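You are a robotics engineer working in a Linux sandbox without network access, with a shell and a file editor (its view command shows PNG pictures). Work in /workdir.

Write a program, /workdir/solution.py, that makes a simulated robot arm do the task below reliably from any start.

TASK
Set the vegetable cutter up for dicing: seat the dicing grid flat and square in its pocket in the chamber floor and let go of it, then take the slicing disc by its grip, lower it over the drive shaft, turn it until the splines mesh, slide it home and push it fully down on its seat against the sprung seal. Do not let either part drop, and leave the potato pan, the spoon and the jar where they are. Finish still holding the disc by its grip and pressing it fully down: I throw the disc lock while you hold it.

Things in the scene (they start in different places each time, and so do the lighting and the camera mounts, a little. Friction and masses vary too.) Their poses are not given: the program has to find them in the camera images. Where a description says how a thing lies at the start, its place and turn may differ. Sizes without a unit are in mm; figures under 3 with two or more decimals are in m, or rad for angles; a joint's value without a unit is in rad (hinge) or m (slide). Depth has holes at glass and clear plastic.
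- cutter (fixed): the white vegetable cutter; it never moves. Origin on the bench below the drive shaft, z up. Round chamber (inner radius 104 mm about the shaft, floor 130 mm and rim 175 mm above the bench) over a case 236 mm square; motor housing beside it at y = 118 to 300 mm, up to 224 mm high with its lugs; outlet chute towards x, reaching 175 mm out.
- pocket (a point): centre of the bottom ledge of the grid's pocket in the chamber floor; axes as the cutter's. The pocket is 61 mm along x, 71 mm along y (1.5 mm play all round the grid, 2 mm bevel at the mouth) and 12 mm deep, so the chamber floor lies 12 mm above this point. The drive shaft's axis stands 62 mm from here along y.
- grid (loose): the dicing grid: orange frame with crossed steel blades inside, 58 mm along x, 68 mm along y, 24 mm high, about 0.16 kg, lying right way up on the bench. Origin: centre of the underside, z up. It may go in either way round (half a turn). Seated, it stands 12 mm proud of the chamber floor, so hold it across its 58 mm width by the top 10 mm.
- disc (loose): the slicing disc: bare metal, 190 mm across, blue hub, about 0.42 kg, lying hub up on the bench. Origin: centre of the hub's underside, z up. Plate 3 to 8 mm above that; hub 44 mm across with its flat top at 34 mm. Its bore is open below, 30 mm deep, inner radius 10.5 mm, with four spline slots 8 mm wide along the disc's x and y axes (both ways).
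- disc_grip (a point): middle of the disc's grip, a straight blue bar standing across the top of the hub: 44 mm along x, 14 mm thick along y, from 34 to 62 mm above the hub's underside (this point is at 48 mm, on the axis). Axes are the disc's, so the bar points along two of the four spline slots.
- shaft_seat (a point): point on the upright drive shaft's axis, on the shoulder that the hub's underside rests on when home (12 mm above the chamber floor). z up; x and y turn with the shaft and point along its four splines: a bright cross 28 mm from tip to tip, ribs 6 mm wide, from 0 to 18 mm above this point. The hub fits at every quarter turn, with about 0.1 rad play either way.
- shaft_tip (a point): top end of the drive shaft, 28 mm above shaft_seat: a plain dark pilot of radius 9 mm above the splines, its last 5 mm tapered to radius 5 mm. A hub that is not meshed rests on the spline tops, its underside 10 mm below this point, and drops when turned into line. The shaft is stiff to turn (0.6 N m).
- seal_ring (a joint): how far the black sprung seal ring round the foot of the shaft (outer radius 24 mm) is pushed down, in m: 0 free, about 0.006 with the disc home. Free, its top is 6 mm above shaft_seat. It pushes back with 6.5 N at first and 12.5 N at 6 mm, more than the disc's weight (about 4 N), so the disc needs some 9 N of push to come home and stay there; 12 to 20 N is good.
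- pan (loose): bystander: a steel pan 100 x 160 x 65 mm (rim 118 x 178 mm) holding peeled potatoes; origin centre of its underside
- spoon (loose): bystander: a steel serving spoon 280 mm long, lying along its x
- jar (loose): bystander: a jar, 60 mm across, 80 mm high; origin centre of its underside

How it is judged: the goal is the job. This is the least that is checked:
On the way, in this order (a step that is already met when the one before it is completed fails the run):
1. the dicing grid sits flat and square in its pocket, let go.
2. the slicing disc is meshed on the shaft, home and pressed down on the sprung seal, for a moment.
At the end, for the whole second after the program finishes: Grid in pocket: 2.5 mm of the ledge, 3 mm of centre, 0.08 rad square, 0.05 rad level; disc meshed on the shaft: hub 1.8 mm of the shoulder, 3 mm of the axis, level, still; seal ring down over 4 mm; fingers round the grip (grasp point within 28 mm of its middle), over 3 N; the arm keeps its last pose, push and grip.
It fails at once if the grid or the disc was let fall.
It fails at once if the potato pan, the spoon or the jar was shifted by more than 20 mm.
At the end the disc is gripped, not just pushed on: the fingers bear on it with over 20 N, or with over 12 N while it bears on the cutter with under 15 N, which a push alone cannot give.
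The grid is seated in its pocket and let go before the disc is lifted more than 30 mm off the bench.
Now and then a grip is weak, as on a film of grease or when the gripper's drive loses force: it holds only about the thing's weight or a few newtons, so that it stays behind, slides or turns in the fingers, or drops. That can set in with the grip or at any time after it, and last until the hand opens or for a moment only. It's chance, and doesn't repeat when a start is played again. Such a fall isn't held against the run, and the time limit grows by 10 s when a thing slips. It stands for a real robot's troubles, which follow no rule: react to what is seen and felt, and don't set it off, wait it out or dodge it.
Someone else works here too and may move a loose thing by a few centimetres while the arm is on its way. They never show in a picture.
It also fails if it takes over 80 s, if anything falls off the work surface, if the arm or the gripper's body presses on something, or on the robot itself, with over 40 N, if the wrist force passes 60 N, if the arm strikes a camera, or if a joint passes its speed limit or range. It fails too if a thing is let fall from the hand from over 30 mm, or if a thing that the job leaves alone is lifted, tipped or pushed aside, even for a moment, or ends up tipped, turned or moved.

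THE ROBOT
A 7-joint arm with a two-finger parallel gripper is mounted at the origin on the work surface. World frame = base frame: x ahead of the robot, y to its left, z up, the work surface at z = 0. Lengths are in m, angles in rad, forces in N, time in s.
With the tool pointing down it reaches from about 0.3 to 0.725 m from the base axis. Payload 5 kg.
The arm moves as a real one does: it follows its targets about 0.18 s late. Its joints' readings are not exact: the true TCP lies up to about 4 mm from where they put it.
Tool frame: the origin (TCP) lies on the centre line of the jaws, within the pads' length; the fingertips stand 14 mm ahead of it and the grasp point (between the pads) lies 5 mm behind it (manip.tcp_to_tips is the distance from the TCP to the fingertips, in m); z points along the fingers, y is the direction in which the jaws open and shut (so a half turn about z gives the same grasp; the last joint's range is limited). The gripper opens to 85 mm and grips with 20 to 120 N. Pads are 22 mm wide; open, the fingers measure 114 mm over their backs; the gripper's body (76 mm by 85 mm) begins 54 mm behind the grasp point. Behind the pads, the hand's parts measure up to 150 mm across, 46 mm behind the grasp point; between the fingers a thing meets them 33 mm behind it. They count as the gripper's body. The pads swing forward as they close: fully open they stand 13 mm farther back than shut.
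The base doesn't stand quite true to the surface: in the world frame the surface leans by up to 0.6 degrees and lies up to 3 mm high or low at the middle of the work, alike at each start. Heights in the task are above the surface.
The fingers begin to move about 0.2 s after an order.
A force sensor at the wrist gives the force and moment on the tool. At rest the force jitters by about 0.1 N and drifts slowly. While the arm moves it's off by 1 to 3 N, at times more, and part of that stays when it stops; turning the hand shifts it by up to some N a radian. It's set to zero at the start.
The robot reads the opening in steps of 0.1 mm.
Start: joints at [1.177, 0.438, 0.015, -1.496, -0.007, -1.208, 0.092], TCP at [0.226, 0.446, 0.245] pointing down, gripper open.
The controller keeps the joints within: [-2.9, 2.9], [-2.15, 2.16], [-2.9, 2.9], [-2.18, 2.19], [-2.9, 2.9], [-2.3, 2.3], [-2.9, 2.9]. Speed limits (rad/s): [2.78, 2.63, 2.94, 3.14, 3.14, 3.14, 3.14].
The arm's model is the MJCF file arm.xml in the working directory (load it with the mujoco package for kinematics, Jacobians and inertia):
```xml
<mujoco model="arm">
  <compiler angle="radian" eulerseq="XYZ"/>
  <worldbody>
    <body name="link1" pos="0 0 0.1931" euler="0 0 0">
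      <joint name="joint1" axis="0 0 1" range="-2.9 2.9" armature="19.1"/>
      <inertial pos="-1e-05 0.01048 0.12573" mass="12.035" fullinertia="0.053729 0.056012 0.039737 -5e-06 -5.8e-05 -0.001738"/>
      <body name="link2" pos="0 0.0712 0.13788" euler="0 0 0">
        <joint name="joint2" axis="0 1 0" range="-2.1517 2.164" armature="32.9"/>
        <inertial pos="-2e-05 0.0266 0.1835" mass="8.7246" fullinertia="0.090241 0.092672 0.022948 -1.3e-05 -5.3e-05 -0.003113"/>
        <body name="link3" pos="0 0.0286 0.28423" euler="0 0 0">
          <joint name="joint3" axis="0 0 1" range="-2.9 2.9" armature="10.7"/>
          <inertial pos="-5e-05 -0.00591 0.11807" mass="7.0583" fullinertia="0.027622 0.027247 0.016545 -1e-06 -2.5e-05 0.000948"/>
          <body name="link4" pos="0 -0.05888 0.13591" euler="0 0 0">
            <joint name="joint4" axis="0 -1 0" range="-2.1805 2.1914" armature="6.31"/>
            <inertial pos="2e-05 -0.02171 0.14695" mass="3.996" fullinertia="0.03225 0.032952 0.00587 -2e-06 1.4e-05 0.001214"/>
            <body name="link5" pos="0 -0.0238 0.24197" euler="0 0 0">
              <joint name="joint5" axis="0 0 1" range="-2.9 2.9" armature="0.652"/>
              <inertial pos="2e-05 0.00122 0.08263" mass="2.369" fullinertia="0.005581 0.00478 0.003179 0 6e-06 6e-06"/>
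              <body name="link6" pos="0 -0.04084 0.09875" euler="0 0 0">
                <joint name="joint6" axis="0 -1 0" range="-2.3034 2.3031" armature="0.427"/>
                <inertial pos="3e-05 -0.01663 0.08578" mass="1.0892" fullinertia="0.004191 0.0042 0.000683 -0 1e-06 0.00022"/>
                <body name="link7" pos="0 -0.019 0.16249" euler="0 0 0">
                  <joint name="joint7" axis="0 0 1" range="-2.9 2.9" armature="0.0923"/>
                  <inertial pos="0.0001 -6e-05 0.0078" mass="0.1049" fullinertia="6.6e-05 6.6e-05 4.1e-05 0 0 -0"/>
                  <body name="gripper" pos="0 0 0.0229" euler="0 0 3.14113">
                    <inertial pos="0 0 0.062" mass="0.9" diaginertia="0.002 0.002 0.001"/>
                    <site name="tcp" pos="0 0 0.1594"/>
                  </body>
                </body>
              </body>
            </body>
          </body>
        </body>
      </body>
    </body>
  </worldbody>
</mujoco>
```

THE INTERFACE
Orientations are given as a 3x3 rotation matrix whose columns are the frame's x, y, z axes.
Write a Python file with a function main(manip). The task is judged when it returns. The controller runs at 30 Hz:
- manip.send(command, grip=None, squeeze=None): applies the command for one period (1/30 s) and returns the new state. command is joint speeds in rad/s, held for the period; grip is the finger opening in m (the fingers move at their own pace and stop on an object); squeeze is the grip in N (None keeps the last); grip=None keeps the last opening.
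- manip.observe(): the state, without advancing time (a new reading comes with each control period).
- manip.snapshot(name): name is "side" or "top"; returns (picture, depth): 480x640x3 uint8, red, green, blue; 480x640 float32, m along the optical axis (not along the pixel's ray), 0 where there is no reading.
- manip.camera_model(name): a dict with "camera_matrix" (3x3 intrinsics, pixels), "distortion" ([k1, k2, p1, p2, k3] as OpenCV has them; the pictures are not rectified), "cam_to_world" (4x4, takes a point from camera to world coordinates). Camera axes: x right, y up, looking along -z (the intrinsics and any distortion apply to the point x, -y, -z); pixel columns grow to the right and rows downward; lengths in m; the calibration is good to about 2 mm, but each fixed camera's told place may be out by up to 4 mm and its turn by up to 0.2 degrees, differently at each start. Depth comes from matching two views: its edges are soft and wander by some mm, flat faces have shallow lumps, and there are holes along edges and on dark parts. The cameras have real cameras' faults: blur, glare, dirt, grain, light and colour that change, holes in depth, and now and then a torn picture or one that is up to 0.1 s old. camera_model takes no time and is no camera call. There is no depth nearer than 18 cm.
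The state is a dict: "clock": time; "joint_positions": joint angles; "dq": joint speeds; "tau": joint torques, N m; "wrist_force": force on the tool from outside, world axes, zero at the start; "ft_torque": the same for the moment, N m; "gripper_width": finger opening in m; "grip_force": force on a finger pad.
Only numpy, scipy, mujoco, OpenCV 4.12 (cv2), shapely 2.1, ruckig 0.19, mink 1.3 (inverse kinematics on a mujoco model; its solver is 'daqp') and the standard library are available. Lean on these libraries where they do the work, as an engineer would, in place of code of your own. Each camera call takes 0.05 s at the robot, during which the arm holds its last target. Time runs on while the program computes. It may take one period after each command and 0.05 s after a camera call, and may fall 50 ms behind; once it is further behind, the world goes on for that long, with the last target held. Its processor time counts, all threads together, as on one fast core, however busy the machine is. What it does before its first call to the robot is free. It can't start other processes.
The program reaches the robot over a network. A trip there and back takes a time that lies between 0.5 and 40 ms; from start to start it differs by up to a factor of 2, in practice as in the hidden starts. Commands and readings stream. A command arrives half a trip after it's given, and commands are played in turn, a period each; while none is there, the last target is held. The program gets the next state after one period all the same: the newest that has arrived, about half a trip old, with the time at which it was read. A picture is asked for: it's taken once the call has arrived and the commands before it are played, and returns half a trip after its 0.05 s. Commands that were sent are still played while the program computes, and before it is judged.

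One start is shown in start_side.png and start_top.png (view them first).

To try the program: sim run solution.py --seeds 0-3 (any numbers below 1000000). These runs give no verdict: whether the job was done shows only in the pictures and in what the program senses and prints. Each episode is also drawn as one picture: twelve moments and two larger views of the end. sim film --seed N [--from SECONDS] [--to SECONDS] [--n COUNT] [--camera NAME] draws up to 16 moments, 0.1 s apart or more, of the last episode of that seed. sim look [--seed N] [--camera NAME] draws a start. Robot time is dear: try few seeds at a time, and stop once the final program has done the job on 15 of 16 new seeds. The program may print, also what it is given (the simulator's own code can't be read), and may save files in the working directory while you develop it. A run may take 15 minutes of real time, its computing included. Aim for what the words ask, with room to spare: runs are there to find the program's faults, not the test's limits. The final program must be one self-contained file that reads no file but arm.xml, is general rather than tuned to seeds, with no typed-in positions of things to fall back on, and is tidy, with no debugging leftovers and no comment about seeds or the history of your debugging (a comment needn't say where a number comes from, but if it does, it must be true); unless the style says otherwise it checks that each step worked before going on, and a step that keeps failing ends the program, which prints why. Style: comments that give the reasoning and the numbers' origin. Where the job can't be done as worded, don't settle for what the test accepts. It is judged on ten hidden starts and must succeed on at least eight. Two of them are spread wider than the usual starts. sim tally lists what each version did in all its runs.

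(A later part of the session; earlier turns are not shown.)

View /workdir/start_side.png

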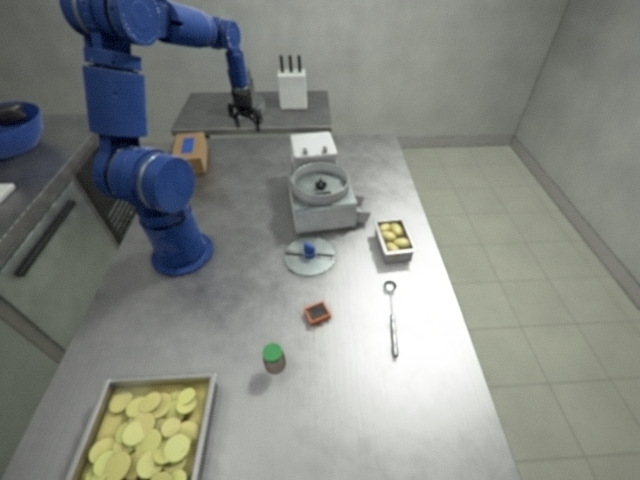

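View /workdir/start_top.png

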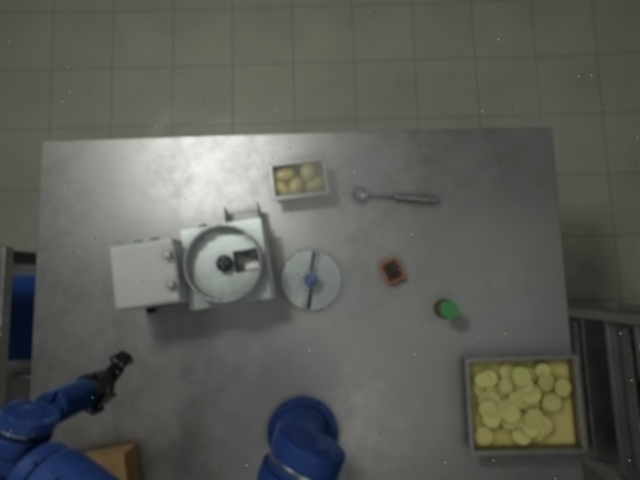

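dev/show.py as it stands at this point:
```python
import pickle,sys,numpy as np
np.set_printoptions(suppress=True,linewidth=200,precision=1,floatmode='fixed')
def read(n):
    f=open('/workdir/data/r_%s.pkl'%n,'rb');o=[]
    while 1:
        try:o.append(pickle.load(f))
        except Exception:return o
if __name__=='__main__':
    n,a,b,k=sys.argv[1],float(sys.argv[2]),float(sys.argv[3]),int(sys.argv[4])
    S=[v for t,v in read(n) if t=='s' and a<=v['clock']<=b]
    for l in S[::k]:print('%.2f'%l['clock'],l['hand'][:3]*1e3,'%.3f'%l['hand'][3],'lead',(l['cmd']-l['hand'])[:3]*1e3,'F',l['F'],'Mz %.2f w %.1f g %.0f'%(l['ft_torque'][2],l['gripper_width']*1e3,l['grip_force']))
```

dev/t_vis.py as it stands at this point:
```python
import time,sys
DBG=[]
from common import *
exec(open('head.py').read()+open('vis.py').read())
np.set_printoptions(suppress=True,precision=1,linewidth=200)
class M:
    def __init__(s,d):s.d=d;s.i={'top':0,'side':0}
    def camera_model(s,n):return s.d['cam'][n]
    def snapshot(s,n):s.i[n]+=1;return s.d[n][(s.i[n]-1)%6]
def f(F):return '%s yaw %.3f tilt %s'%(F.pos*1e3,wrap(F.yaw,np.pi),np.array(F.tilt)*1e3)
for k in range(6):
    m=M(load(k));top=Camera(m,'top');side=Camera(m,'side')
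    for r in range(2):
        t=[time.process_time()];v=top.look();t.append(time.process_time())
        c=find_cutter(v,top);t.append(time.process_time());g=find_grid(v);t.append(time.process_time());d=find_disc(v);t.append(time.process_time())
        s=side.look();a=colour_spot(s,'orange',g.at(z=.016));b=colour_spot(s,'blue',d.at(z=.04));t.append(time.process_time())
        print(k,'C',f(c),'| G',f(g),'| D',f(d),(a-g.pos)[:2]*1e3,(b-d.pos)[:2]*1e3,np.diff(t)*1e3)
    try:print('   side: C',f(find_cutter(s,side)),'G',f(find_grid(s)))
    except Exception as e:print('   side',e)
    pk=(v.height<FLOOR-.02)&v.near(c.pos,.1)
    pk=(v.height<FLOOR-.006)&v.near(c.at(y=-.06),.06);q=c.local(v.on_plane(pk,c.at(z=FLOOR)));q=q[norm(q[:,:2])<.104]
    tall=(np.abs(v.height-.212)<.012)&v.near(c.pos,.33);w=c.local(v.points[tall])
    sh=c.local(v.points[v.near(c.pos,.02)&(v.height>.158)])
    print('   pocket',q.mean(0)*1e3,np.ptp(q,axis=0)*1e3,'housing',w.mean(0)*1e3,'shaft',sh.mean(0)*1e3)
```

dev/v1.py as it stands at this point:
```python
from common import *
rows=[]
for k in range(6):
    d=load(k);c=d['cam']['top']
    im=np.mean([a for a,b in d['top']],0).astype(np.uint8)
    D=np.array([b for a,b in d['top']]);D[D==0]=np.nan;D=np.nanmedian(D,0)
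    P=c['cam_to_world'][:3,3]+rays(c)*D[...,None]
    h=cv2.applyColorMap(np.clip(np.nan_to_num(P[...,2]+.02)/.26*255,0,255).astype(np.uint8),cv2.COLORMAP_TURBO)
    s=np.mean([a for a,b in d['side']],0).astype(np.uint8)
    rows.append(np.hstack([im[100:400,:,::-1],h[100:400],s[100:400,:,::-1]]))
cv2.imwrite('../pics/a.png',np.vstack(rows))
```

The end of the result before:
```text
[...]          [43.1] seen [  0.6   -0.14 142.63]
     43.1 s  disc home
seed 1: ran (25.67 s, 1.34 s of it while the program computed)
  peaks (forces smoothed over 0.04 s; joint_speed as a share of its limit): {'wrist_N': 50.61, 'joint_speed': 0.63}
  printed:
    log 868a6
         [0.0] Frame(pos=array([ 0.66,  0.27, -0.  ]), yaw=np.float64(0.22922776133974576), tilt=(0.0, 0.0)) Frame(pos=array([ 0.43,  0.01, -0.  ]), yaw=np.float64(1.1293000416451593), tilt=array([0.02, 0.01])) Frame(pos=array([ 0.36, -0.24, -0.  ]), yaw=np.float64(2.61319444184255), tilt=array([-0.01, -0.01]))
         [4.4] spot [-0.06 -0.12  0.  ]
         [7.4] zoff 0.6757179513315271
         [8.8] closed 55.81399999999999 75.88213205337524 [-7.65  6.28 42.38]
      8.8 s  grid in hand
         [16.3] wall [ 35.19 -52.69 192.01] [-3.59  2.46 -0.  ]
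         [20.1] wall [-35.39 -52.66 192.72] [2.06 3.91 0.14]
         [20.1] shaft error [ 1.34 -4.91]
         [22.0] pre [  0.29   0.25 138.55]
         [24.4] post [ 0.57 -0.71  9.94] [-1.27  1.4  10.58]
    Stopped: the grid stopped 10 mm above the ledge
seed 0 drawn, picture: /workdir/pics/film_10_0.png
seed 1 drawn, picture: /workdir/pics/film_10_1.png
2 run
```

```bash
cd /workdir/dev; python show.py 868a6 7.4 9.4 2; echo; python show.py 868a6 15.8 17 2;echo; python show.py 868a6 19.7 25 4; echo; python show.py 62a50 30.1 31.5 2;echo; python show.py 62a50 34 43.2 5
```

View /workdir/pics/film_10_1.png

```text
7.40 [430.4  10.6  -1.6] -0.441 lead [0.0 0.0 1.3] F [-0.3  0.0 27.4] Mz -0.08 w 85.1 g 14
7.47 [430.4  10.6  -1.6] -0.441 lead [0.0 0.0 2.2] F [-0.3  0.0 27.5] Mz -0.08 w 85.1 g 14
7.53 [430.4  10.6  -1.5] -0.441 lead [-0.1  0.0  5.5] F [-0.4  0.2 27.2] Mz -0.09 w 85.1 g 14
7.60 [430.4  10.7  -1.6] -0.441 lead [-0.2 -0.0 11.0] F [-0.3  0.2 27.4] Mz -0.07 w 85.1 g 14
7.67 [430.0  10.6  -1.1] -0.441 lead [ 0.0  0.1 16.5] F [-0.8 -1.0 -0.4] Mz -0.08 w 85.0 g 0
7.73 [428.2  10.3   1.4] -0.442 lead [ 1.7  0.3 18.7] F [-0.6 -0.3  0.3] Mz -0.06 w 85.0 g 0
7.80 [427.1  10.1   6.3] -0.442 lead [ 2.8  0.6 15.9] F [-1.0 -0.4  0.8] Mz -0.07 w 85.0 g 0
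7.87 [427.6  10.1  12.5] -0.442 lead [ 2.2  0.5 10.0] F [-0.8  0.0  0.1] Mz -0.08 w 85.0 g 0
7.93 [428.8  10.2  18.0] -0.442 lead [1.0 0.4 4.5] F [-0.3 -0.5  1.0] Mz -0.08 w 85.0 g 0
8.00 [429.5  10.3  21.3] -0.443 lead [0.3 0.3 1.2] F [-0.4  0.1  1.0] Mz -0.07 w 85.0 g 0
8.07 [429.9  10.4  22.6] -0.442 lead [-0.1  0.2 -0.0] F [-0.4  0.3  0.4] Mz -0.07 w 85.0 g 0
8.13 [430.1  10.4  22.8] -0.443 lead [-0.3  0.2 -0.2] F [-0.1  0.1  0.2] Mz -0.08 w 85.0 g 0
8.20 [430.3  10.4  22.9] -0.443 lead [-0.5  0.2 -0.4] F [-0.1  0.2  0.1] Mz -0.06 w 85.0 g 0
8.27 [430.4  10.4  23.0] -0.443 lead [-0.6  0.2 -0.5] F [-0.3 -0.0  0.0] Mz -0.08 w 85.0 g 0
8.33 [430.3  10.5  23.0] -0.443 lead [-0.5  0.1 -0.5] F [-0.2 -0.1  0.2] Mz -0.08 w 85.0 g 0
8.40 [430.3  10.4  23.1] -0.443 lead [-0.5  0.2 -0.5] F [-0.1 -0.0  0.3] Mz -0.07 w 85.0 g 0
8.47 [430.4  10.4  23.1] -0.443 lead [-0.6  0.2 -0.6] F [-0.2 -0.1  0.2] Mz -0.07 w 78.4 g 0
8.53 [430.4  10.4  23.1] -0.443 lead [-0.6  0.2 -0.6] F [-0.1 -0.8  0.3] Mz -0.08 w 69.4 g 0
8.60 [430.4  10.5  23.1] -0.442 lead [-0.6  0.1 -0.6] F [-0.9 -0.0  0.7] Mz -0.07 w 59.8 g 0
8.67 [430.6  10.4  23.5] -0.443 lead [-0.8  0.2 -1.0] F [-11.2   9.0  55.1] Mz -0.04 w 55.9 g 73
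8.73 [430.8  10.2  23.6] -0.443 lead [-1.0  0.4 -1.1] F [-7.6  5.7 42.2] Mz -0.05 w 55.8 g 76
8.80 [430.8  10.2  23.6] -0.443 lead [-1.0  0.4 -1.0] F [-7.9  6.4 42.2] Mz -0.05 w 55.8 g 76
8.87 [430.8  10.2  23.6] -0.443 lead [-1.0  0.4  0.5] F [-7.8  6.3 42.4] Mz -0.04 w 55.8 g 76
8.93 [430.8  10.3  23.6] -0.443 lead [-1.0  0.3  6.2] F [-7.8  6.3 42.3] Mz -0.04 w 55.8 g 76
9.00 [430.5  10.2  24.0] -0.443 lead [-0.6  0.4 16.8] F [ 0.3 -0.4 -2.2] Mz -0.08 w 55.3 g 85
9.07 [427.9   9.8  26.4] -0.443 lead [ 1.9  0.8 30.7] F [-0.3 -0.0 -2.5] Mz -0.07 w 55.3 g 85
9.13 [425.8   9.6  33.2] -0.443 lead [ 4.0  1.0 45.6] F [-0.9  0.1 -2.4] Mz -0.08 w 55.3 g 85
9.20 [425.4   9.6  45.5] -0.443 lead [ 4.4  1.0 58.7] F [ 0.3  0.2 -1.9] Mz -0.06 w 55.3 g 85
9.27 [425.7   9.6  63.2] -0.443 lead [ 4.1  1.0 67.7] F [-0.3  0.3 -2.7] Mz -0.06 w 55.3 g 85
9.33 [426.7   9.8  85.4] -0.443 lead [ 3.1  0.8 71.3] F [-0.5 -0.5 -1.8] Mz -0.08 w 55.3 g 85
9.40 [428.2  10.0 110.6] -0.443 lead [ 1.6  0.6 68.7] F [-0.8  0.4 -2.5] Mz -0.07 w 55.3 g 85

15.80 [696.1 220.3 188.2] -1.340 lead [4.6 1.4 2.2] F [ 0.0 -0.1 -0.4] Mz -0.16 w 55.3 g 85
15.87 [696.7 220.4 187.7] -1.341 lead [4.8 1.5 2.7] F [-0.6 -0.5 -0.2] Mz -0.14 w 55.3 g 85
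15.93 [698.1 220.8 187.2] -1.341 lead [4.1 1.3 3.2] F [-0.0  0.1  0.1] Mz -0.16 w 55.3 g 85
16.00 [699.0 221.1 187.1] -1.341 lead [4.0 1.1 3.4] F [-0.0 -0.5 -0.3] Mz -0.16 w 55.3 g 85
16.07 [700.2 221.4 187.8] -1.341 lead [3.6 1.0 2.6] F [-0.5 -0.4 -0.6] Mz -0.16 w 55.3 g 85
16.13 [701.3 221.7 188.9] -1.341 lead [3.3 0.9 1.5] F [-0.6 -0.3 -0.3] Mz -0.15 w 55.3 g 85
16.20 [702.3 221.9 189.9] -1.341 lead [3.1 0.8 0.5] F [-1.2  0.5 -0.2] Mz -0.16 w 55.3 g 85
16.27 [703.0 222.4 190.5] -1.341 lead [ 3.1  0.6 -0.1] F [-2.3  1.8 -0.3] Mz -0.15 w 55.3 g 85
16.33 [703.7 222.9 190.7] -1.341 lead [-1.3 -0.5 -0.1] F [-3.6  2.5 -0.0] Mz -0.14 w 55.3 g 85
16.40 [704.1 223.3 190.7] -1.341 lead [-1.9 -1.0 -0.0] F [-2.5  1.6 -0.3] Mz -0.15 w 55.3 g 85
16.47 [704.3 223.7 190.7] -1.341 lead [-3.4 -1.7 -0.0] F [-1.1  0.7 -0.4] Mz -0.15 w 55.3 g 85
16.53 [704.4 223.8 190.8] -1.341 lead [-6.8 -2.5 -0.2] F [-0.9  0.7 -0.4] Mz -0.15 w 55.3 g 85
16.60 [703.7 223.5 190.8] -1.341 lead [-11.4  -3.5  -0.2] F [ 0.3  0.3 -0.4] Mz -0.15 w 55.3 g 85
16.67 [701.7 223.2 191.1] -1.342 lead [-15.9  -4.8  -0.4] F [ 1.4  0.1 -0.1] Mz -0.15 w 55.3 g 85
16.73 [697.5 221.9 190.7] -1.342 lead [-18.6  -5.1  -0.1] F [-0.2  0.5  0.5] Mz -0.16 w 55.3 g 85
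16.80 [693.1 219.0 188.9] -1.343 lead [-20.2  -3.7   1.7] F [ 1.0  0.3 -0.5] Mz -0.15 w 55.3 g 85
16.87 [686.2 215.2 188.7] -1.344 lead [-17.4  -0.9   1.9] F [ 0.3 -0.1 -1.5] Mz -0.15 w 55.3 g 85
16.93 [679.8 212.4 191.0] -1.345 lead [-13.0   1.4  -0.4] F [ 0.2 -0.4  0.2] Mz -0.16 w 55.3 g 85
17.00 [675.2 211.1 194.5] -1.346 lead [-9.0  2.6 -3.9] F [-0.3 -0.3  0.6] Mz -0.16 w 55.3 g 85

19.70 [639.0 207.3 191.3] -1.341 lead [-2.4 -0.6 -0.7] F [-0.1 -0.4  0.2] Mz -0.14 w 55.3 g 85
19.83 [637.4 206.9 191.3] -1.342 lead [-2.4 -0.5 -0.7] F [ 0.3 -0.2 -0.2] Mz -0.16 w 55.3 g 85
19.97 [635.9 206.6 191.3] -1.341 lead [-2.4 -0.6 -0.7] F [0.3 0.4 0.0] Mz -0.16 w 55.3 g 85
20.10 [634.6 206.6 191.4] -1.342 lead [-2.7 -1.0 -0.8] F [ 1.7  3.2 -0.3] Mz -0.13 w 55.3 g 85
20.23 [633.7 206.8 191.6] -1.341 lead [ 2.5  0.0 -0.3] F [2.1 4.7 0.5] Mz -0.16 w 55.3 g 85
20.37 [636.4 207.8 194.9] -1.341 lead [ 7.1 -1.7 -3.7] F [-0.2 -0.5  0.2] Mz -0.15 w 55.3 g 85
20.50 [642.2 210.0 197.8] -1.341 lead [15.1 -5.5 -6.9] F [-0.3  0.4 -0.1] Mz -0.16 w 55.3 g 85
20.63 [653.1 210.6 196.6] -1.338 lead [15.7 -7.6 -6.0] F [-0.5 -0.4 -0.0] Mz -0.16 w 55.3 g 85
20.77 [665.3 209.0 194.5] -1.339 lead [ 6.7 -6.4 -3.9] F [ 0.4 -0.2 -0.1] Mz -0.14 w 55.3 g 85
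20.90 [670.8 207.4 191.9] -1.339 lead [ 1.2 -4.8 -1.4] F [ 0.1 -0.8 -0.5] Mz -0.16 w 55.3 g 85
21.03 [671.4 205.6 191.7] -1.340 lead [ 0.7 -3.2 -4.8] F [-0.0  0.0 -0.1] Mz -0.15 w 55.3 g 85
21.17 [671.9 204.0 191.7] -1.341 lead [  0.3  -2.3 -13.9] F [ 0.1 -0.0  0.2] Mz -0.15 w 55.3 g 85
21.30 [673.3 203.1 185.1] -1.341 lead [ -0.9  -2.1 -17.2] F [0.7 0.1 0.5] Mz -0.14 w 55.3 g 85
21.43 [671.8 201.4 172.4] -1.342 lead [ 0.7 -0.8 -9.4] F [ 0.2 -0.1 -0.1] Mz -0.15 w 55.3 g 85
21.57 [671.9 200.9 165.4] -1.342 lead [ 0.6 -0.2 -2.8] F [-0.2 -0.4 -0.2] Mz -0.16 w 55.3 g 85
21.70 [672.6 200.9 163.8] -1.342 lead [-0.1 -0.3 -1.3] F [ 0.1 -0.1  0.2] Mz -0.14 w 55.3 g 85
21.83 [672.8 201.0 163.5] -1.342 lead [-0.3 -0.4 -0.9] F [ 0.1 -0.0  0.3] Mz -0.15 w 55.3 g 85
21.97 [672.8 201.0 163.2] -1.342 lead [-0.3 -0.4 -0.9] F [0.0 0.0 0.1] Mz -0.14 w 55.3 g 85
22.10 [672.7 201.0 162.9] -1.342 lead [-0.3 -0.5 -1.0] F [0.1 0.1 0.0] Mz -0.15 w 55.3 g 85
22.23 [672.6 201.0 162.4] -1.342 lead [-0.2 -0.5 -1.4] F [ 0.2 -0.1 -0.0] Mz -0.15 w 55.3 g 85
22.37 [672.6 201.0 161.9] -1.341 lead [-0.2 -0.5 -1.6] F [-0.1  0.0  0.1] Mz -0.15 w 55.3 g 85
22.50 [672.7 200.9 161.4] -1.341 lead [-0.3 -0.4 -1.9] F [-0.1 -0.1  0.1] Mz -0.16 w 55.3 g 85
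22.63 [672.7 201.0 160.8] -1.341 lead [-0.3 -0.5 -2.1] F [-0.1 -0.2  0.1] Mz -0.14 w 55.3 g 85
22.77 [672.8 201.0 160.3] -1.341 lead [-0.4 -0.5 -2.4] F [-0.0  0.0  0.2] Mz -0.14 w 55.3 g 85
22.90 [672.8 201.0 159.5] -1.341 lead [-0.4 -0.5 -2.4] F [0.2 0.1 0.2] Mz -0.14 w 55.3 g 85
23.03 [672.6 200.9 157.9] -1.341 lead [-0.1 -0.4 -1.5] F [ 0.0  0.1 -0.2] Mz -0.16 w 55.3 g 85
23.17 [672.7 200.5 156.9] -1.341 lead [-0.3  0.0 -1.4] F [0.2 0.0 0.1] Mz -0.15 w 55.3 g 85
23.30 [672.9 200.0 156.4] -1.342 lead [-0.5  0.5 -1.7] F [0.1 0.1 0.1] Mz -0.15 w 55.3 g 85
23.43 [673.0 200.0 156.0] -1.342 lead [-0.6  0.5 -2.1] F [-0.1  0.2  0.1] Mz -0.16 w 55.3 g 85
23.57 [673.1 200.0 155.4] -1.342 lead [-0.7  0.5 -2.3] F [-0.2  0.1 -0.0] Mz -0.15 w 55.3 g 85
23.70 [673.0 199.9 154.1] -1.342 lead [-0.6  0.6 -1.8] F [ 0.0  0.2 -0.2] Mz -0.15 w 55.3 g 85
23.83 [673.0 200.0 153.2] -1.342 lead [-0.6  0.5 -1.4] F [-0.8  0.4  5.5] Mz -0.17 w 55.3 g 85
23.97 [673.1 200.0 152.8] -1.342 lead [-0.7  0.5 -1.4] F [-0.9  1.3  8.1] Mz -0.16 w 55.3 g 86
24.10 [673.2 200.1 152.7] -1.342 lead [-0.8  0.5 -1.3] F [-1.5  1.0  9.5] Mz -0.17 w 55.3 g 86
24.23 [673.2 200.0 152.6] -1.342 lead [-0.8  0.5 -1.2] F [-1.7  1.4 10.2] Mz -0.18 w 55.3 g 86
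24.37 [673.2 200.1 152.5] -1.342 lead [-0.9  0.5 -1.1] F [-1.3  1.4 10.6] Mz -0.17 w 55.3 g 86

30.11 [ 565.1 -126.9   52.7] 0.053 lead [-0.5 -0.2 -0.4] F [ 0.0 -0.1  0.3] Mz -0.10 w 59.9 g 0
30.18 [ 565.2 -126.9   52.6] 0.053 lead [-0.6 -0.3 -0.4] F [0.2 0.1 0.3] Mz -0.07 w 59.9 g 0
30.24 [ 565.2 -126.9   52.5] 0.053 lead [-0.6 -0.2 -0.3] F [0.2 0.0 0.2] Mz -0.09 w 59.9 g 0
30.31 [ 565.2 -126.9   52.5] 0.053 lead [-0.6 -0.2 -0.3] F [0.1 0.1 0.3] Mz -0.07 w 59.9 g 0
30.38 [ 565.0 -127.2   52.5] 0.053 lead [-0.5  0.1 -0.3] F [0.2 0.2 0.0] Mz -0.07 w 59.9 g 0
30.44 [ 565.0 -127.7   52.7] 0.052 lead [-0.4  0.6 -0.4] F [ 0.3 -0.1  0.2] Mz -0.07 w 53.0 g 0
30.51 [ 564.8 -128.0   52.7] 0.052 lead [-0.3  0.8 -0.5] F [0.1 0.0 0.0] Mz -0.07 w 43.1 g 0
30.57 [ 564.8 -128.0   52.7] 0.052 lead [-0.2  0.8 -0.4] F [ 0.1 -0.0  0.1] Mz -0.07 w 33.0 g 0
30.64 [ 564.8 -128.0   52.7] 0.052 lead [-0.2  0.8 -0.5] F [0.2 0.1 0.2] Mz -0.08 w 23.0 g 0
30.71 [ 564.9 -128.1   52.8] 0.052 lead [-0.3  0.9 -0.6] F [-2.5  2.6 18.6] Mz 0.52 w 13.5 g 46
30.77 [ 565.0 -128.2   52.9] 0.051 lead [-0.5  1.0 -0.7] F [ 2.5  5.1 27.0] Mz -0.32 w 12.4 g 80
30.84 [ 565.0 -128.1   52.9] 0.051 lead [-0.4  1.0 -0.7] F [ 2.5  5.2 27.3] Mz -0.33 w 12.4 g 80
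30.91 [ 565.0 -128.2   52.9] 0.051 lead [-0.4  1.0 -0.6] F [ 2.3  5.2 27.4] Mz -0.34 w 12.4 g 80
30.98 [ 565.0 -128.2   52.9] 0.051 lead [-0.4  1.0  0.9] F [ 2.3  5.1 27.4] Mz -0.33 w 12.4 g 80
31.04 [ 565.0 -128.2   52.9] 0.051 lead [-0.4  1.0  6.6] F [ 2.4  5.2 27.3] Mz -0.32 w 12.4 g 80
31.11 [ 565.0 -128.2   52.9] 0.051 lead [-0.4  1.0 17.6] F [ 2.7  2.9 19.5] Mz -0.29 w 12.4 g 79
31.18 [ 564.4 -128.1   54.0] 0.051 lead [ 0.1  0.9 32.8] F [ 2.7  0.0 -5.2] Mz -0.05 w 12.4 g 77
31.24 [ 559.9 -127.5   59.0] 0.051 lead [ 4.7  0.3 49.4] F [-0.8  1.0 -7.8] Mz -0.07 w 12.4 g 77
31.31 [ 557.9 -127.1   70.7] 0.051 lead [ 6.7 -0.1 63.2] F [-0.3  1.0 -8.0] Mz -0.07 w 12.4 g 77
31.38 [ 558.7 -127.2   88.7] 0.051 lead [ 5.9  0.1 71.8] F [-0.4 -0.2 -7.2] Mz -0.08 w 12.4 g 77
31.44 [ 560.2 -127.4  111.5] 0.051 lead [ 4.4  0.3 74.4] F [-0.7 -0.6 -4.7] Mz -0.07 w 12.4 g 77

34.02 [596.1 170.0 225.9] 0.052 lead [-0.5  0.8 -0.8] F [-0.1  0.1 -4.4] Mz -0.07 w 12.4 g 77
34.18 [596.1 170.0 225.5] 0.052 lead [-0.6  1.0 -0.6] F [ 0.1  0.1 -4.6] Mz -0.06 w 12.4 g 77
34.35 [595.9 170.3 225.3] 0.051 lead [-0.5  1.0 -0.6] F [0.2 0.0 0.0] Mz -0.07 w 12.4 g 77
34.52 [595.9 170.5 225.0] 0.052 lead [-0.5  0.7 -1.3] F [0.2 0.1 0.1] Mz -0.07 w 12.4 g 77
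34.68 [595.9 170.5 224.3] 0.052 lead [-0.5  0.8 -1.7] F [ 0.1 -0.1  0.2] Mz -0.07 w 12.4 g 77
34.85 [595.8 170.8 223.7] 0.051 lead [-0.4  0.4 -2.0] F [ 0.0  0.6 -0.1] Mz -0.08 w 12.4 g 77
35.02 [595.8 170.9 223.0] 0.051 lead [-0.4  0.4 -2.4] F [ 0.1 -0.0 -0.2] Mz -0.07 w 12.4 g 77
35.18 [595.8 171.8 222.2] 0.053 lead [-0.4 -0.6 -2.6] F [-0.0  0.2  0.0] Mz -0.07 w 12.4 g 77
35.35 [595.7 171.9 220.7] 0.053 lead [-0.3 -0.7 -2.0] F [ 0.1 -0.0  0.5] Mz -0.07 w 12.4 g 77
35.52 [595.5 171.9 219.1] 0.053 lead [-0.1 -0.6 -1.4] F [-0.0 -0.1 -0.1] Mz -0.06 w 12.4 g 77
35.68 [595.6 171.9 218.3] 0.053 lead [-0.2 -0.7 -1.6] F [ 0.0 -0.2 -0.2] Mz -0.07 w 12.4 g 77
35.85 [595.6 171.9 217.3] 0.053 lead [-0.2 -0.6 -1.6] F [-0.1  0.1 -0.0] Mz -0.08 w 12.4 g 77
36.02 [595.6 171.8 216.3] 0.053 lead [-0.2 -0.6 -1.6] F [-0.1 -0.2  0.1] Mz -0.07 w 12.4 g 77
36.18 [595.6 171.8 215.3] 0.053 lead [-0.2 -0.6 -1.6] F [-0.1 -0.1  0.0] Mz -0.08 w 12.4 g 77
36.35 [595.6 171.9 214.4] 0.053 lead [-0.2 -0.7 -1.6] F [-0.2 -0.3  0.1] Mz -0.08 w 12.4 g 77
36.52 [595.6 171.8 213.3] 0.053 lead [-0.2 -0.6 -1.6] F [ 0.3 -0.1 -0.1] Mz -0.07 w 12.4 g 77
36.68 [595.6 171.9 212.3] 0.053 lead [-0.2 -0.6 -1.6] F [-0.1  0.0 -0.2] Mz -0.07 w 12.4 g 77
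36.85 [595.6 171.8 211.3] 0.053 lead [-0.2 -0.6 -1.6] F [-0.2  0.0  0.2] Mz -0.08 w 12.4 g 77
37.02 [595.7 171.9 210.6] 0.053 lead [-0.3 -0.6 -1.6] F [-0.3 -0.1  5.9] Mz -0.08 w 12.4 g 78
37.18 [595.8 172.0 210.2] 0.070 lead [-0.4 -0.7 -1.3] F [-1.2  1.0 10.2] Mz -0.10 w 12.4 g 78
37.35 [595.7 171.8 209.5] 0.119 lead [-0.3 -0.6 -0.6] F [ 0.4 -0.5 -0.0] Mz -0.07 w 12.4 g 77
37.52 [595.3 171.7 208.7] 0.164 lead [ 0.0 -0.5 -0.8] F [ 0.1 -0.9 -0.1] Mz -0.05 w 12.4 g 77
37.68 [595.5 171.8 208.3] 0.178 lead [-0.2 -0.5 -1.4] F [ 0.1 -0.5  0.1] Mz -0.06 w 12.4 g 77
37.85 [595.6 171.8 207.4] 0.180 lead [-0.2 -0.6 -1.5] F [-0.0 -0.8  0.4] Mz -0.06 w 12.4 g 77
38.02 [595.6 171.8 206.5] 0.181 lead [-0.2 -0.6 -1.5] F [ 0.1 -0.7  0.1] Mz -0.08 w 12.4 g 77
38.18 [595.6 171.8 205.5] 0.181 lead [-0.2 -0.5 -1.5] F [ 0.2 -0.9  0.3] Mz -0.06 w 12.4 g 77
38.35 [595.7 171.6 204.6] 0.181 lead [-0.3 -0.4 -1.5] F [ 0.2 -0.0  0.1] Mz -0.07 w 12.4 g 77
38.52 [595.7 171.6 203.7] 0.181 lead [-0.3 -0.3 -1.5] F [ 0.1 -0.1  0.0] Mz -0.07 w 12.4 g 77
38.68 [595.7 171.6 202.8] 0.181 lead [-0.3 -0.3 -1.5] F [ 0.3  0.0 -0.1] Mz -0.06 w 12.4 g 77
38.85 [595.7 171.6 202.0] 0.181 lead [-0.3 -0.3 -1.4] F [ 0.2 -0.0 -0.1] Mz -0.06 w 12.4 g 77
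39.02 [595.8 171.3 201.2] 0.181 lead [-0.4 -0.0 -1.5] F [ 0.2  0.1 -0.1] Mz -0.07 w 12.4 g 77
39.18 [595.9 170.7 200.5] 0.180 lead [-0.5  0.6 -1.6] F [-0.2  0.4  0.0] Mz -0.06 w 12.4 g 77
39.35 [595.8 170.7 199.7] 0.180 lead [-0.5  0.6 -1.6] F [-0.1  0.3 -0.0] Mz -0.07 w 12.4 g 77
39.52 [595.9 170.7 199.0] 0.180 lead [-0.5  0.6 -1.7] F [-0.9  0.7  6.2] Mz -0.06 w 12.4 g 78
39.68 [595.9 170.7 198.5] 0.180 lead [-0.6  0.6 -1.7] F [-1.1  0.6  7.0] Mz -0.06 w 12.4 g 78
39.85 [595.9 170.6 197.8] 0.180 lead [-0.6  0.6 -1.4] F [-1.1  0.5  7.5] Mz -0.06 w 12.4 g 78
40.02 [595.9 170.7 197.2] 0.180 lead [-0.6  0.6 -1.3] F [-1.1  0.6  7.9] Mz -0.06 w 12.4 g 78
40.18 [595.9 170.7 196.8] 0.180 lead [-0.6  0.6 -1.3] F [-0.8  0.8  8.2] Mz -0.05 w 12.4 g 78
40.35 [595.9 170.7 196.4] 0.180 lead [-0.5  0.6 -1.2] F [-0.8  0.6  8.7] Mz -0.05 w 12.4 g 78
40.52 [595.9 170.7 196.0] 0.180 lead [-0.6  0.6 -1.2] F [-0.8  0.7  9.2] Mz -0.06 w 12.4 g 78
40.68 [595.9 170.7 195.7] 0.180 lead [-0.6  0.6 -1.1] F [-0.7  0.6  9.6] Mz -0.06 w 12.4 g 78
40.85 [595.9 170.7 195.3] 0.180 lead [-0.5  0.6 -1.1] F [-0.9  1.0  9.8] Mz -0.06 w 12.4 g 78
41.02 [595.8 170.7 195.0] 0.180 lead [-0.5  0.5 -1.1] F [-0.4 -0.3 10.2] Mz -0.06 w 12.4 g 79
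41.18 [595.8 170.9 194.8] 0.181 lead [-0.4  0.3 -1.1] F [ 0.5 -3.4 10.4] Mz -0.08 w 12.4 g 79
41.35 [595.8 170.9 194.6] 0.181 lead [-0.4  0.1 -1.1] F [ 0.6 -3.4 10.5] Mz -0.06 w 12.4 g 79
41.52 [595.8 170.9 194.3] 0.181 lead [-0.3 -0.1 -1.1] F [ 0.6 -3.3 10.8] Mz -0.07 w 12.4 g 79
41.68 [595.8 170.9 194.1] 0.181 lead [-0.3 -0.3 -1.1] F [ 0.4 -3.2 11.1] Mz -0.09 w 12.4 g 79
41.85 [595.8 170.9 193.9] 0.181 lead [-0.3 -0.4 -1.1] F [ 0.3 -3.3 11.2] Mz -0.10 w 12.4 g 79
42.02 [595.8 170.9 193.7] 0.181 lead [-0.3 -0.7 -1.1] F [ 0.8 -3.2 11.3] Mz -0.09 w 12.4 g 79
42.18 [595.8 170.9 193.5] 0.182 lead [-0.2 -0.8 -1.2] F [ 0.7 -3.3 11.7] Mz -0.12 w 12.4 g 79
42.35 [595.8 170.9 193.3] 0.182 lead [-0.2 -1.0 -1.2] F [ 0.7 -3.4 11.7] Mz -0.12 w 12.4 g 79
42.52 [595.8 170.9 193.2] 0.182 lead [-0.2 -1.2 -1.2] F [ 0.7 -2.9 12.9] Mz -0.10 w 12.4 g 79
42.68 [595.8 170.9 193.1] 0.183 lead [-0.2 -1.3 -1.1] F [ 0.4 -2.5 13.8] Mz -0.13 w 12.4 g 79
42.85 [595.8 170.9 193.1] 0.183 lead [-0.2 -1.3 -1.1] F [ 0.3 -2.2 14.1] Mz -0.13 w 12.4 g 79
43.02 [595.9 170.9 193.1] 0.183 lead [-0.2 -1.3 -1.2] F [ 0.1 -2.1 14.2] Mz -0.13 w 12.4 g 79
```

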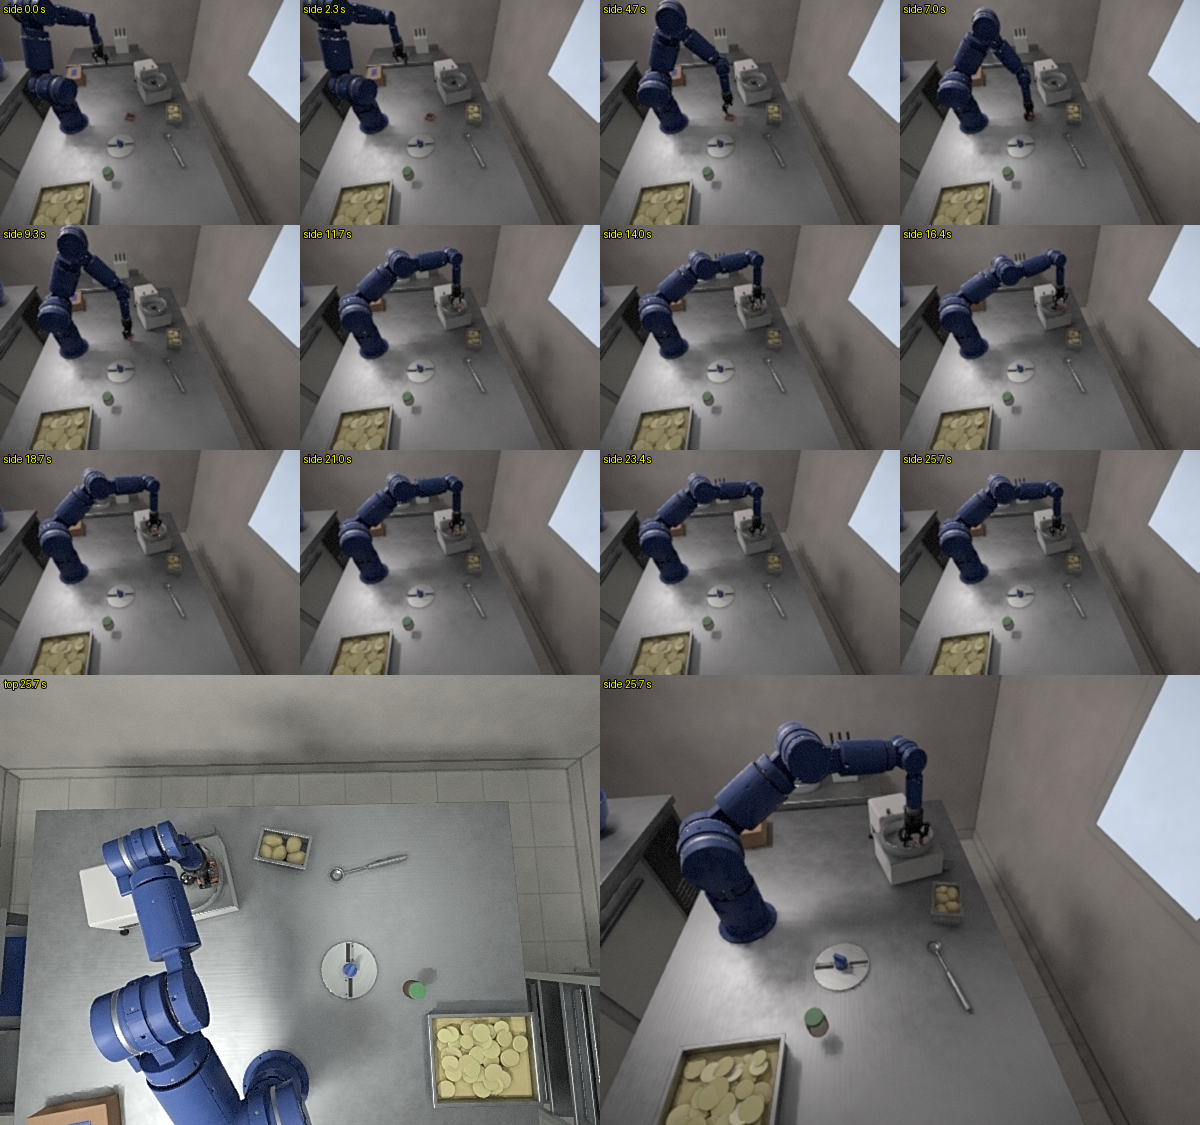

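```bash
cd /workdir/dev; cat > rp.py <<'E'
from show import read
import numpy as np,cv2
exec(open('/workdir/dev/head.py').read()+open('/workdir/dev/vis.py').read())
np.set_printoptions(suppress=True,precision=1,linewidth=200)
def f(F):return '%s yaw %.3f tilt %s'%(F.pos*1e3,wrap(F.yaw,np.pi),np.array(F.tilt)*1e3)
class Replay:
    def __init__(s,n):
        s.L=read(n);s.cams=s.L[0][1];s.S=[v for k,v in s.L if k=='s'];s.shots=[v for k,v in s.L if k=='shot']
        s.cam={n:Camera(s,n) for n in('top','side')};s.first=s.view('top',0);s.view('side',0);s.cutter=find_cutter(s.first,s.cam['top'])
    def camera_model(s,n):return s.cams[n]
    def times(s,n='top'):return sorted({t for m,t,_ in s.shots if m==n})
    def view(s,n,t):
        t=min(s.times(n),key=lambda x:abs(x-t));s.q=[r for m,tt,r in s.shots if m==n and tt==t];s.rgb=s.q[0][0];return s.cam[n].look()
    def snapshot(s,n):return s.q.pop(0)
    def avg(s,a,b,k):return np.mean([l[k] for l in s.S if a<=l['clock']<=b],0)
    def crop(s,v,p,r=50,lo=.1,hi=.2):
        d=np.nan_to_num(norm(np.cross(v.rays,p-v.origin))/norm(v.rays),nan=9);y,x=np.unravel_index(d.argmin(),d.shape);w=np.s_[max(y-r,0):y+r,max(x-r,0):x+r]
        h=cv2.applyColorMap(np.clip(np.nan_to_num((v.height[w]-lo)/(hi-lo))*255,0,255).astype(np.uint8),cv2.COLORMAP_TURBO)
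        return np.hstack([cv2.resize(a,(400,400),interpolation=0) for a in(s.rgb[w][...,::-1],h,np.dstack([v.blue[w]*500,0*v.blue[w],v.orange[w]*900]).clip(0,255).astype(np.uint8))])
E
cat > t3.py <<'E'
from rp import *
r=Replay('868a6')
for a,b in(((21.9,22.3),(24.1,24.5)),((19.5,19.9),(20.1,20.25)),((14.5,15.2),(16.3,16.38))):
    print((r.avg(*b,'wrist_force')-r.avg(*a,'wrist_force')),(r.avg(*b,'ft_torque')-r.avg(*a,'ft_torque'))*1e3)
r=Replay('62a50');print(r.times())
for a,b in(((20.2,20.6),(24.0,24.3)),((34.4,35),(41.3,42.3))):
    print((r.avg(*b,'wrist_force')-r.avg(*a,'wrist_force')),(r.avg(*b,'ft_torque')-r.avg(*a,'ft_torque'))*1e3)
rows=[]
for t in r.times()[1:]:
    v=r.view('top',t);rows.append(r.crop(v,r.cutter.at(z=.14),hi=.21))
v=r.view('top',26)
try:g=find_grid(v);print(f(g),r.cutter.local(g.pos)*1e3,f(r.cutter))
except Exception as e:print(e)
m=v.near(r.cutter.at(y=-.062),.07);q=r.cutter.local(v.on_plane(m,r.cutter.at(z=.142)))-[0,-.062,0];o=(abs(q[:,:2])-GRID_HALF).max(1)*1e3
print(np.array([np.median(v.height[m][(o>=a)&(o<a+1.5)])*1e3 for a in np.arange(-15,9,1.5)]))
cv2.imwrite('../pics/a.png',np.vstack(rows))
E
python t3.py
```

View /workdir/pics/a.png

```text
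[-1.7  1.3 10.2] [-23.4  73.4 -24.1]
[1.6 4.4 0.1] [ 825.1 -359.6   -5.9]
[-3.4  2.4 -0.0] [472.3 694.4   8.4]
[0, 26.5333, 32.975, 43.0833]
[-2.4  1.6 13.6] [160.1 353.1 -13.5]
[ 0.1 -2.3 11.1] [-889.2  -75.5  -17.6]
[545.1  35.7 390.3] yaw -1.282 tilt [ -624.8 -1306.6] [ -16.0 -145.6  390.4] [600.7 171.3  -0.1] yaw -0.280 tilt [0.0 0.0]
[116.4 105.6 107.5 105.2 113.9 115.3 128.7 134.9 136.9 136.8 136.6 134.2 133.7 132.6 133.5 132.4]
```

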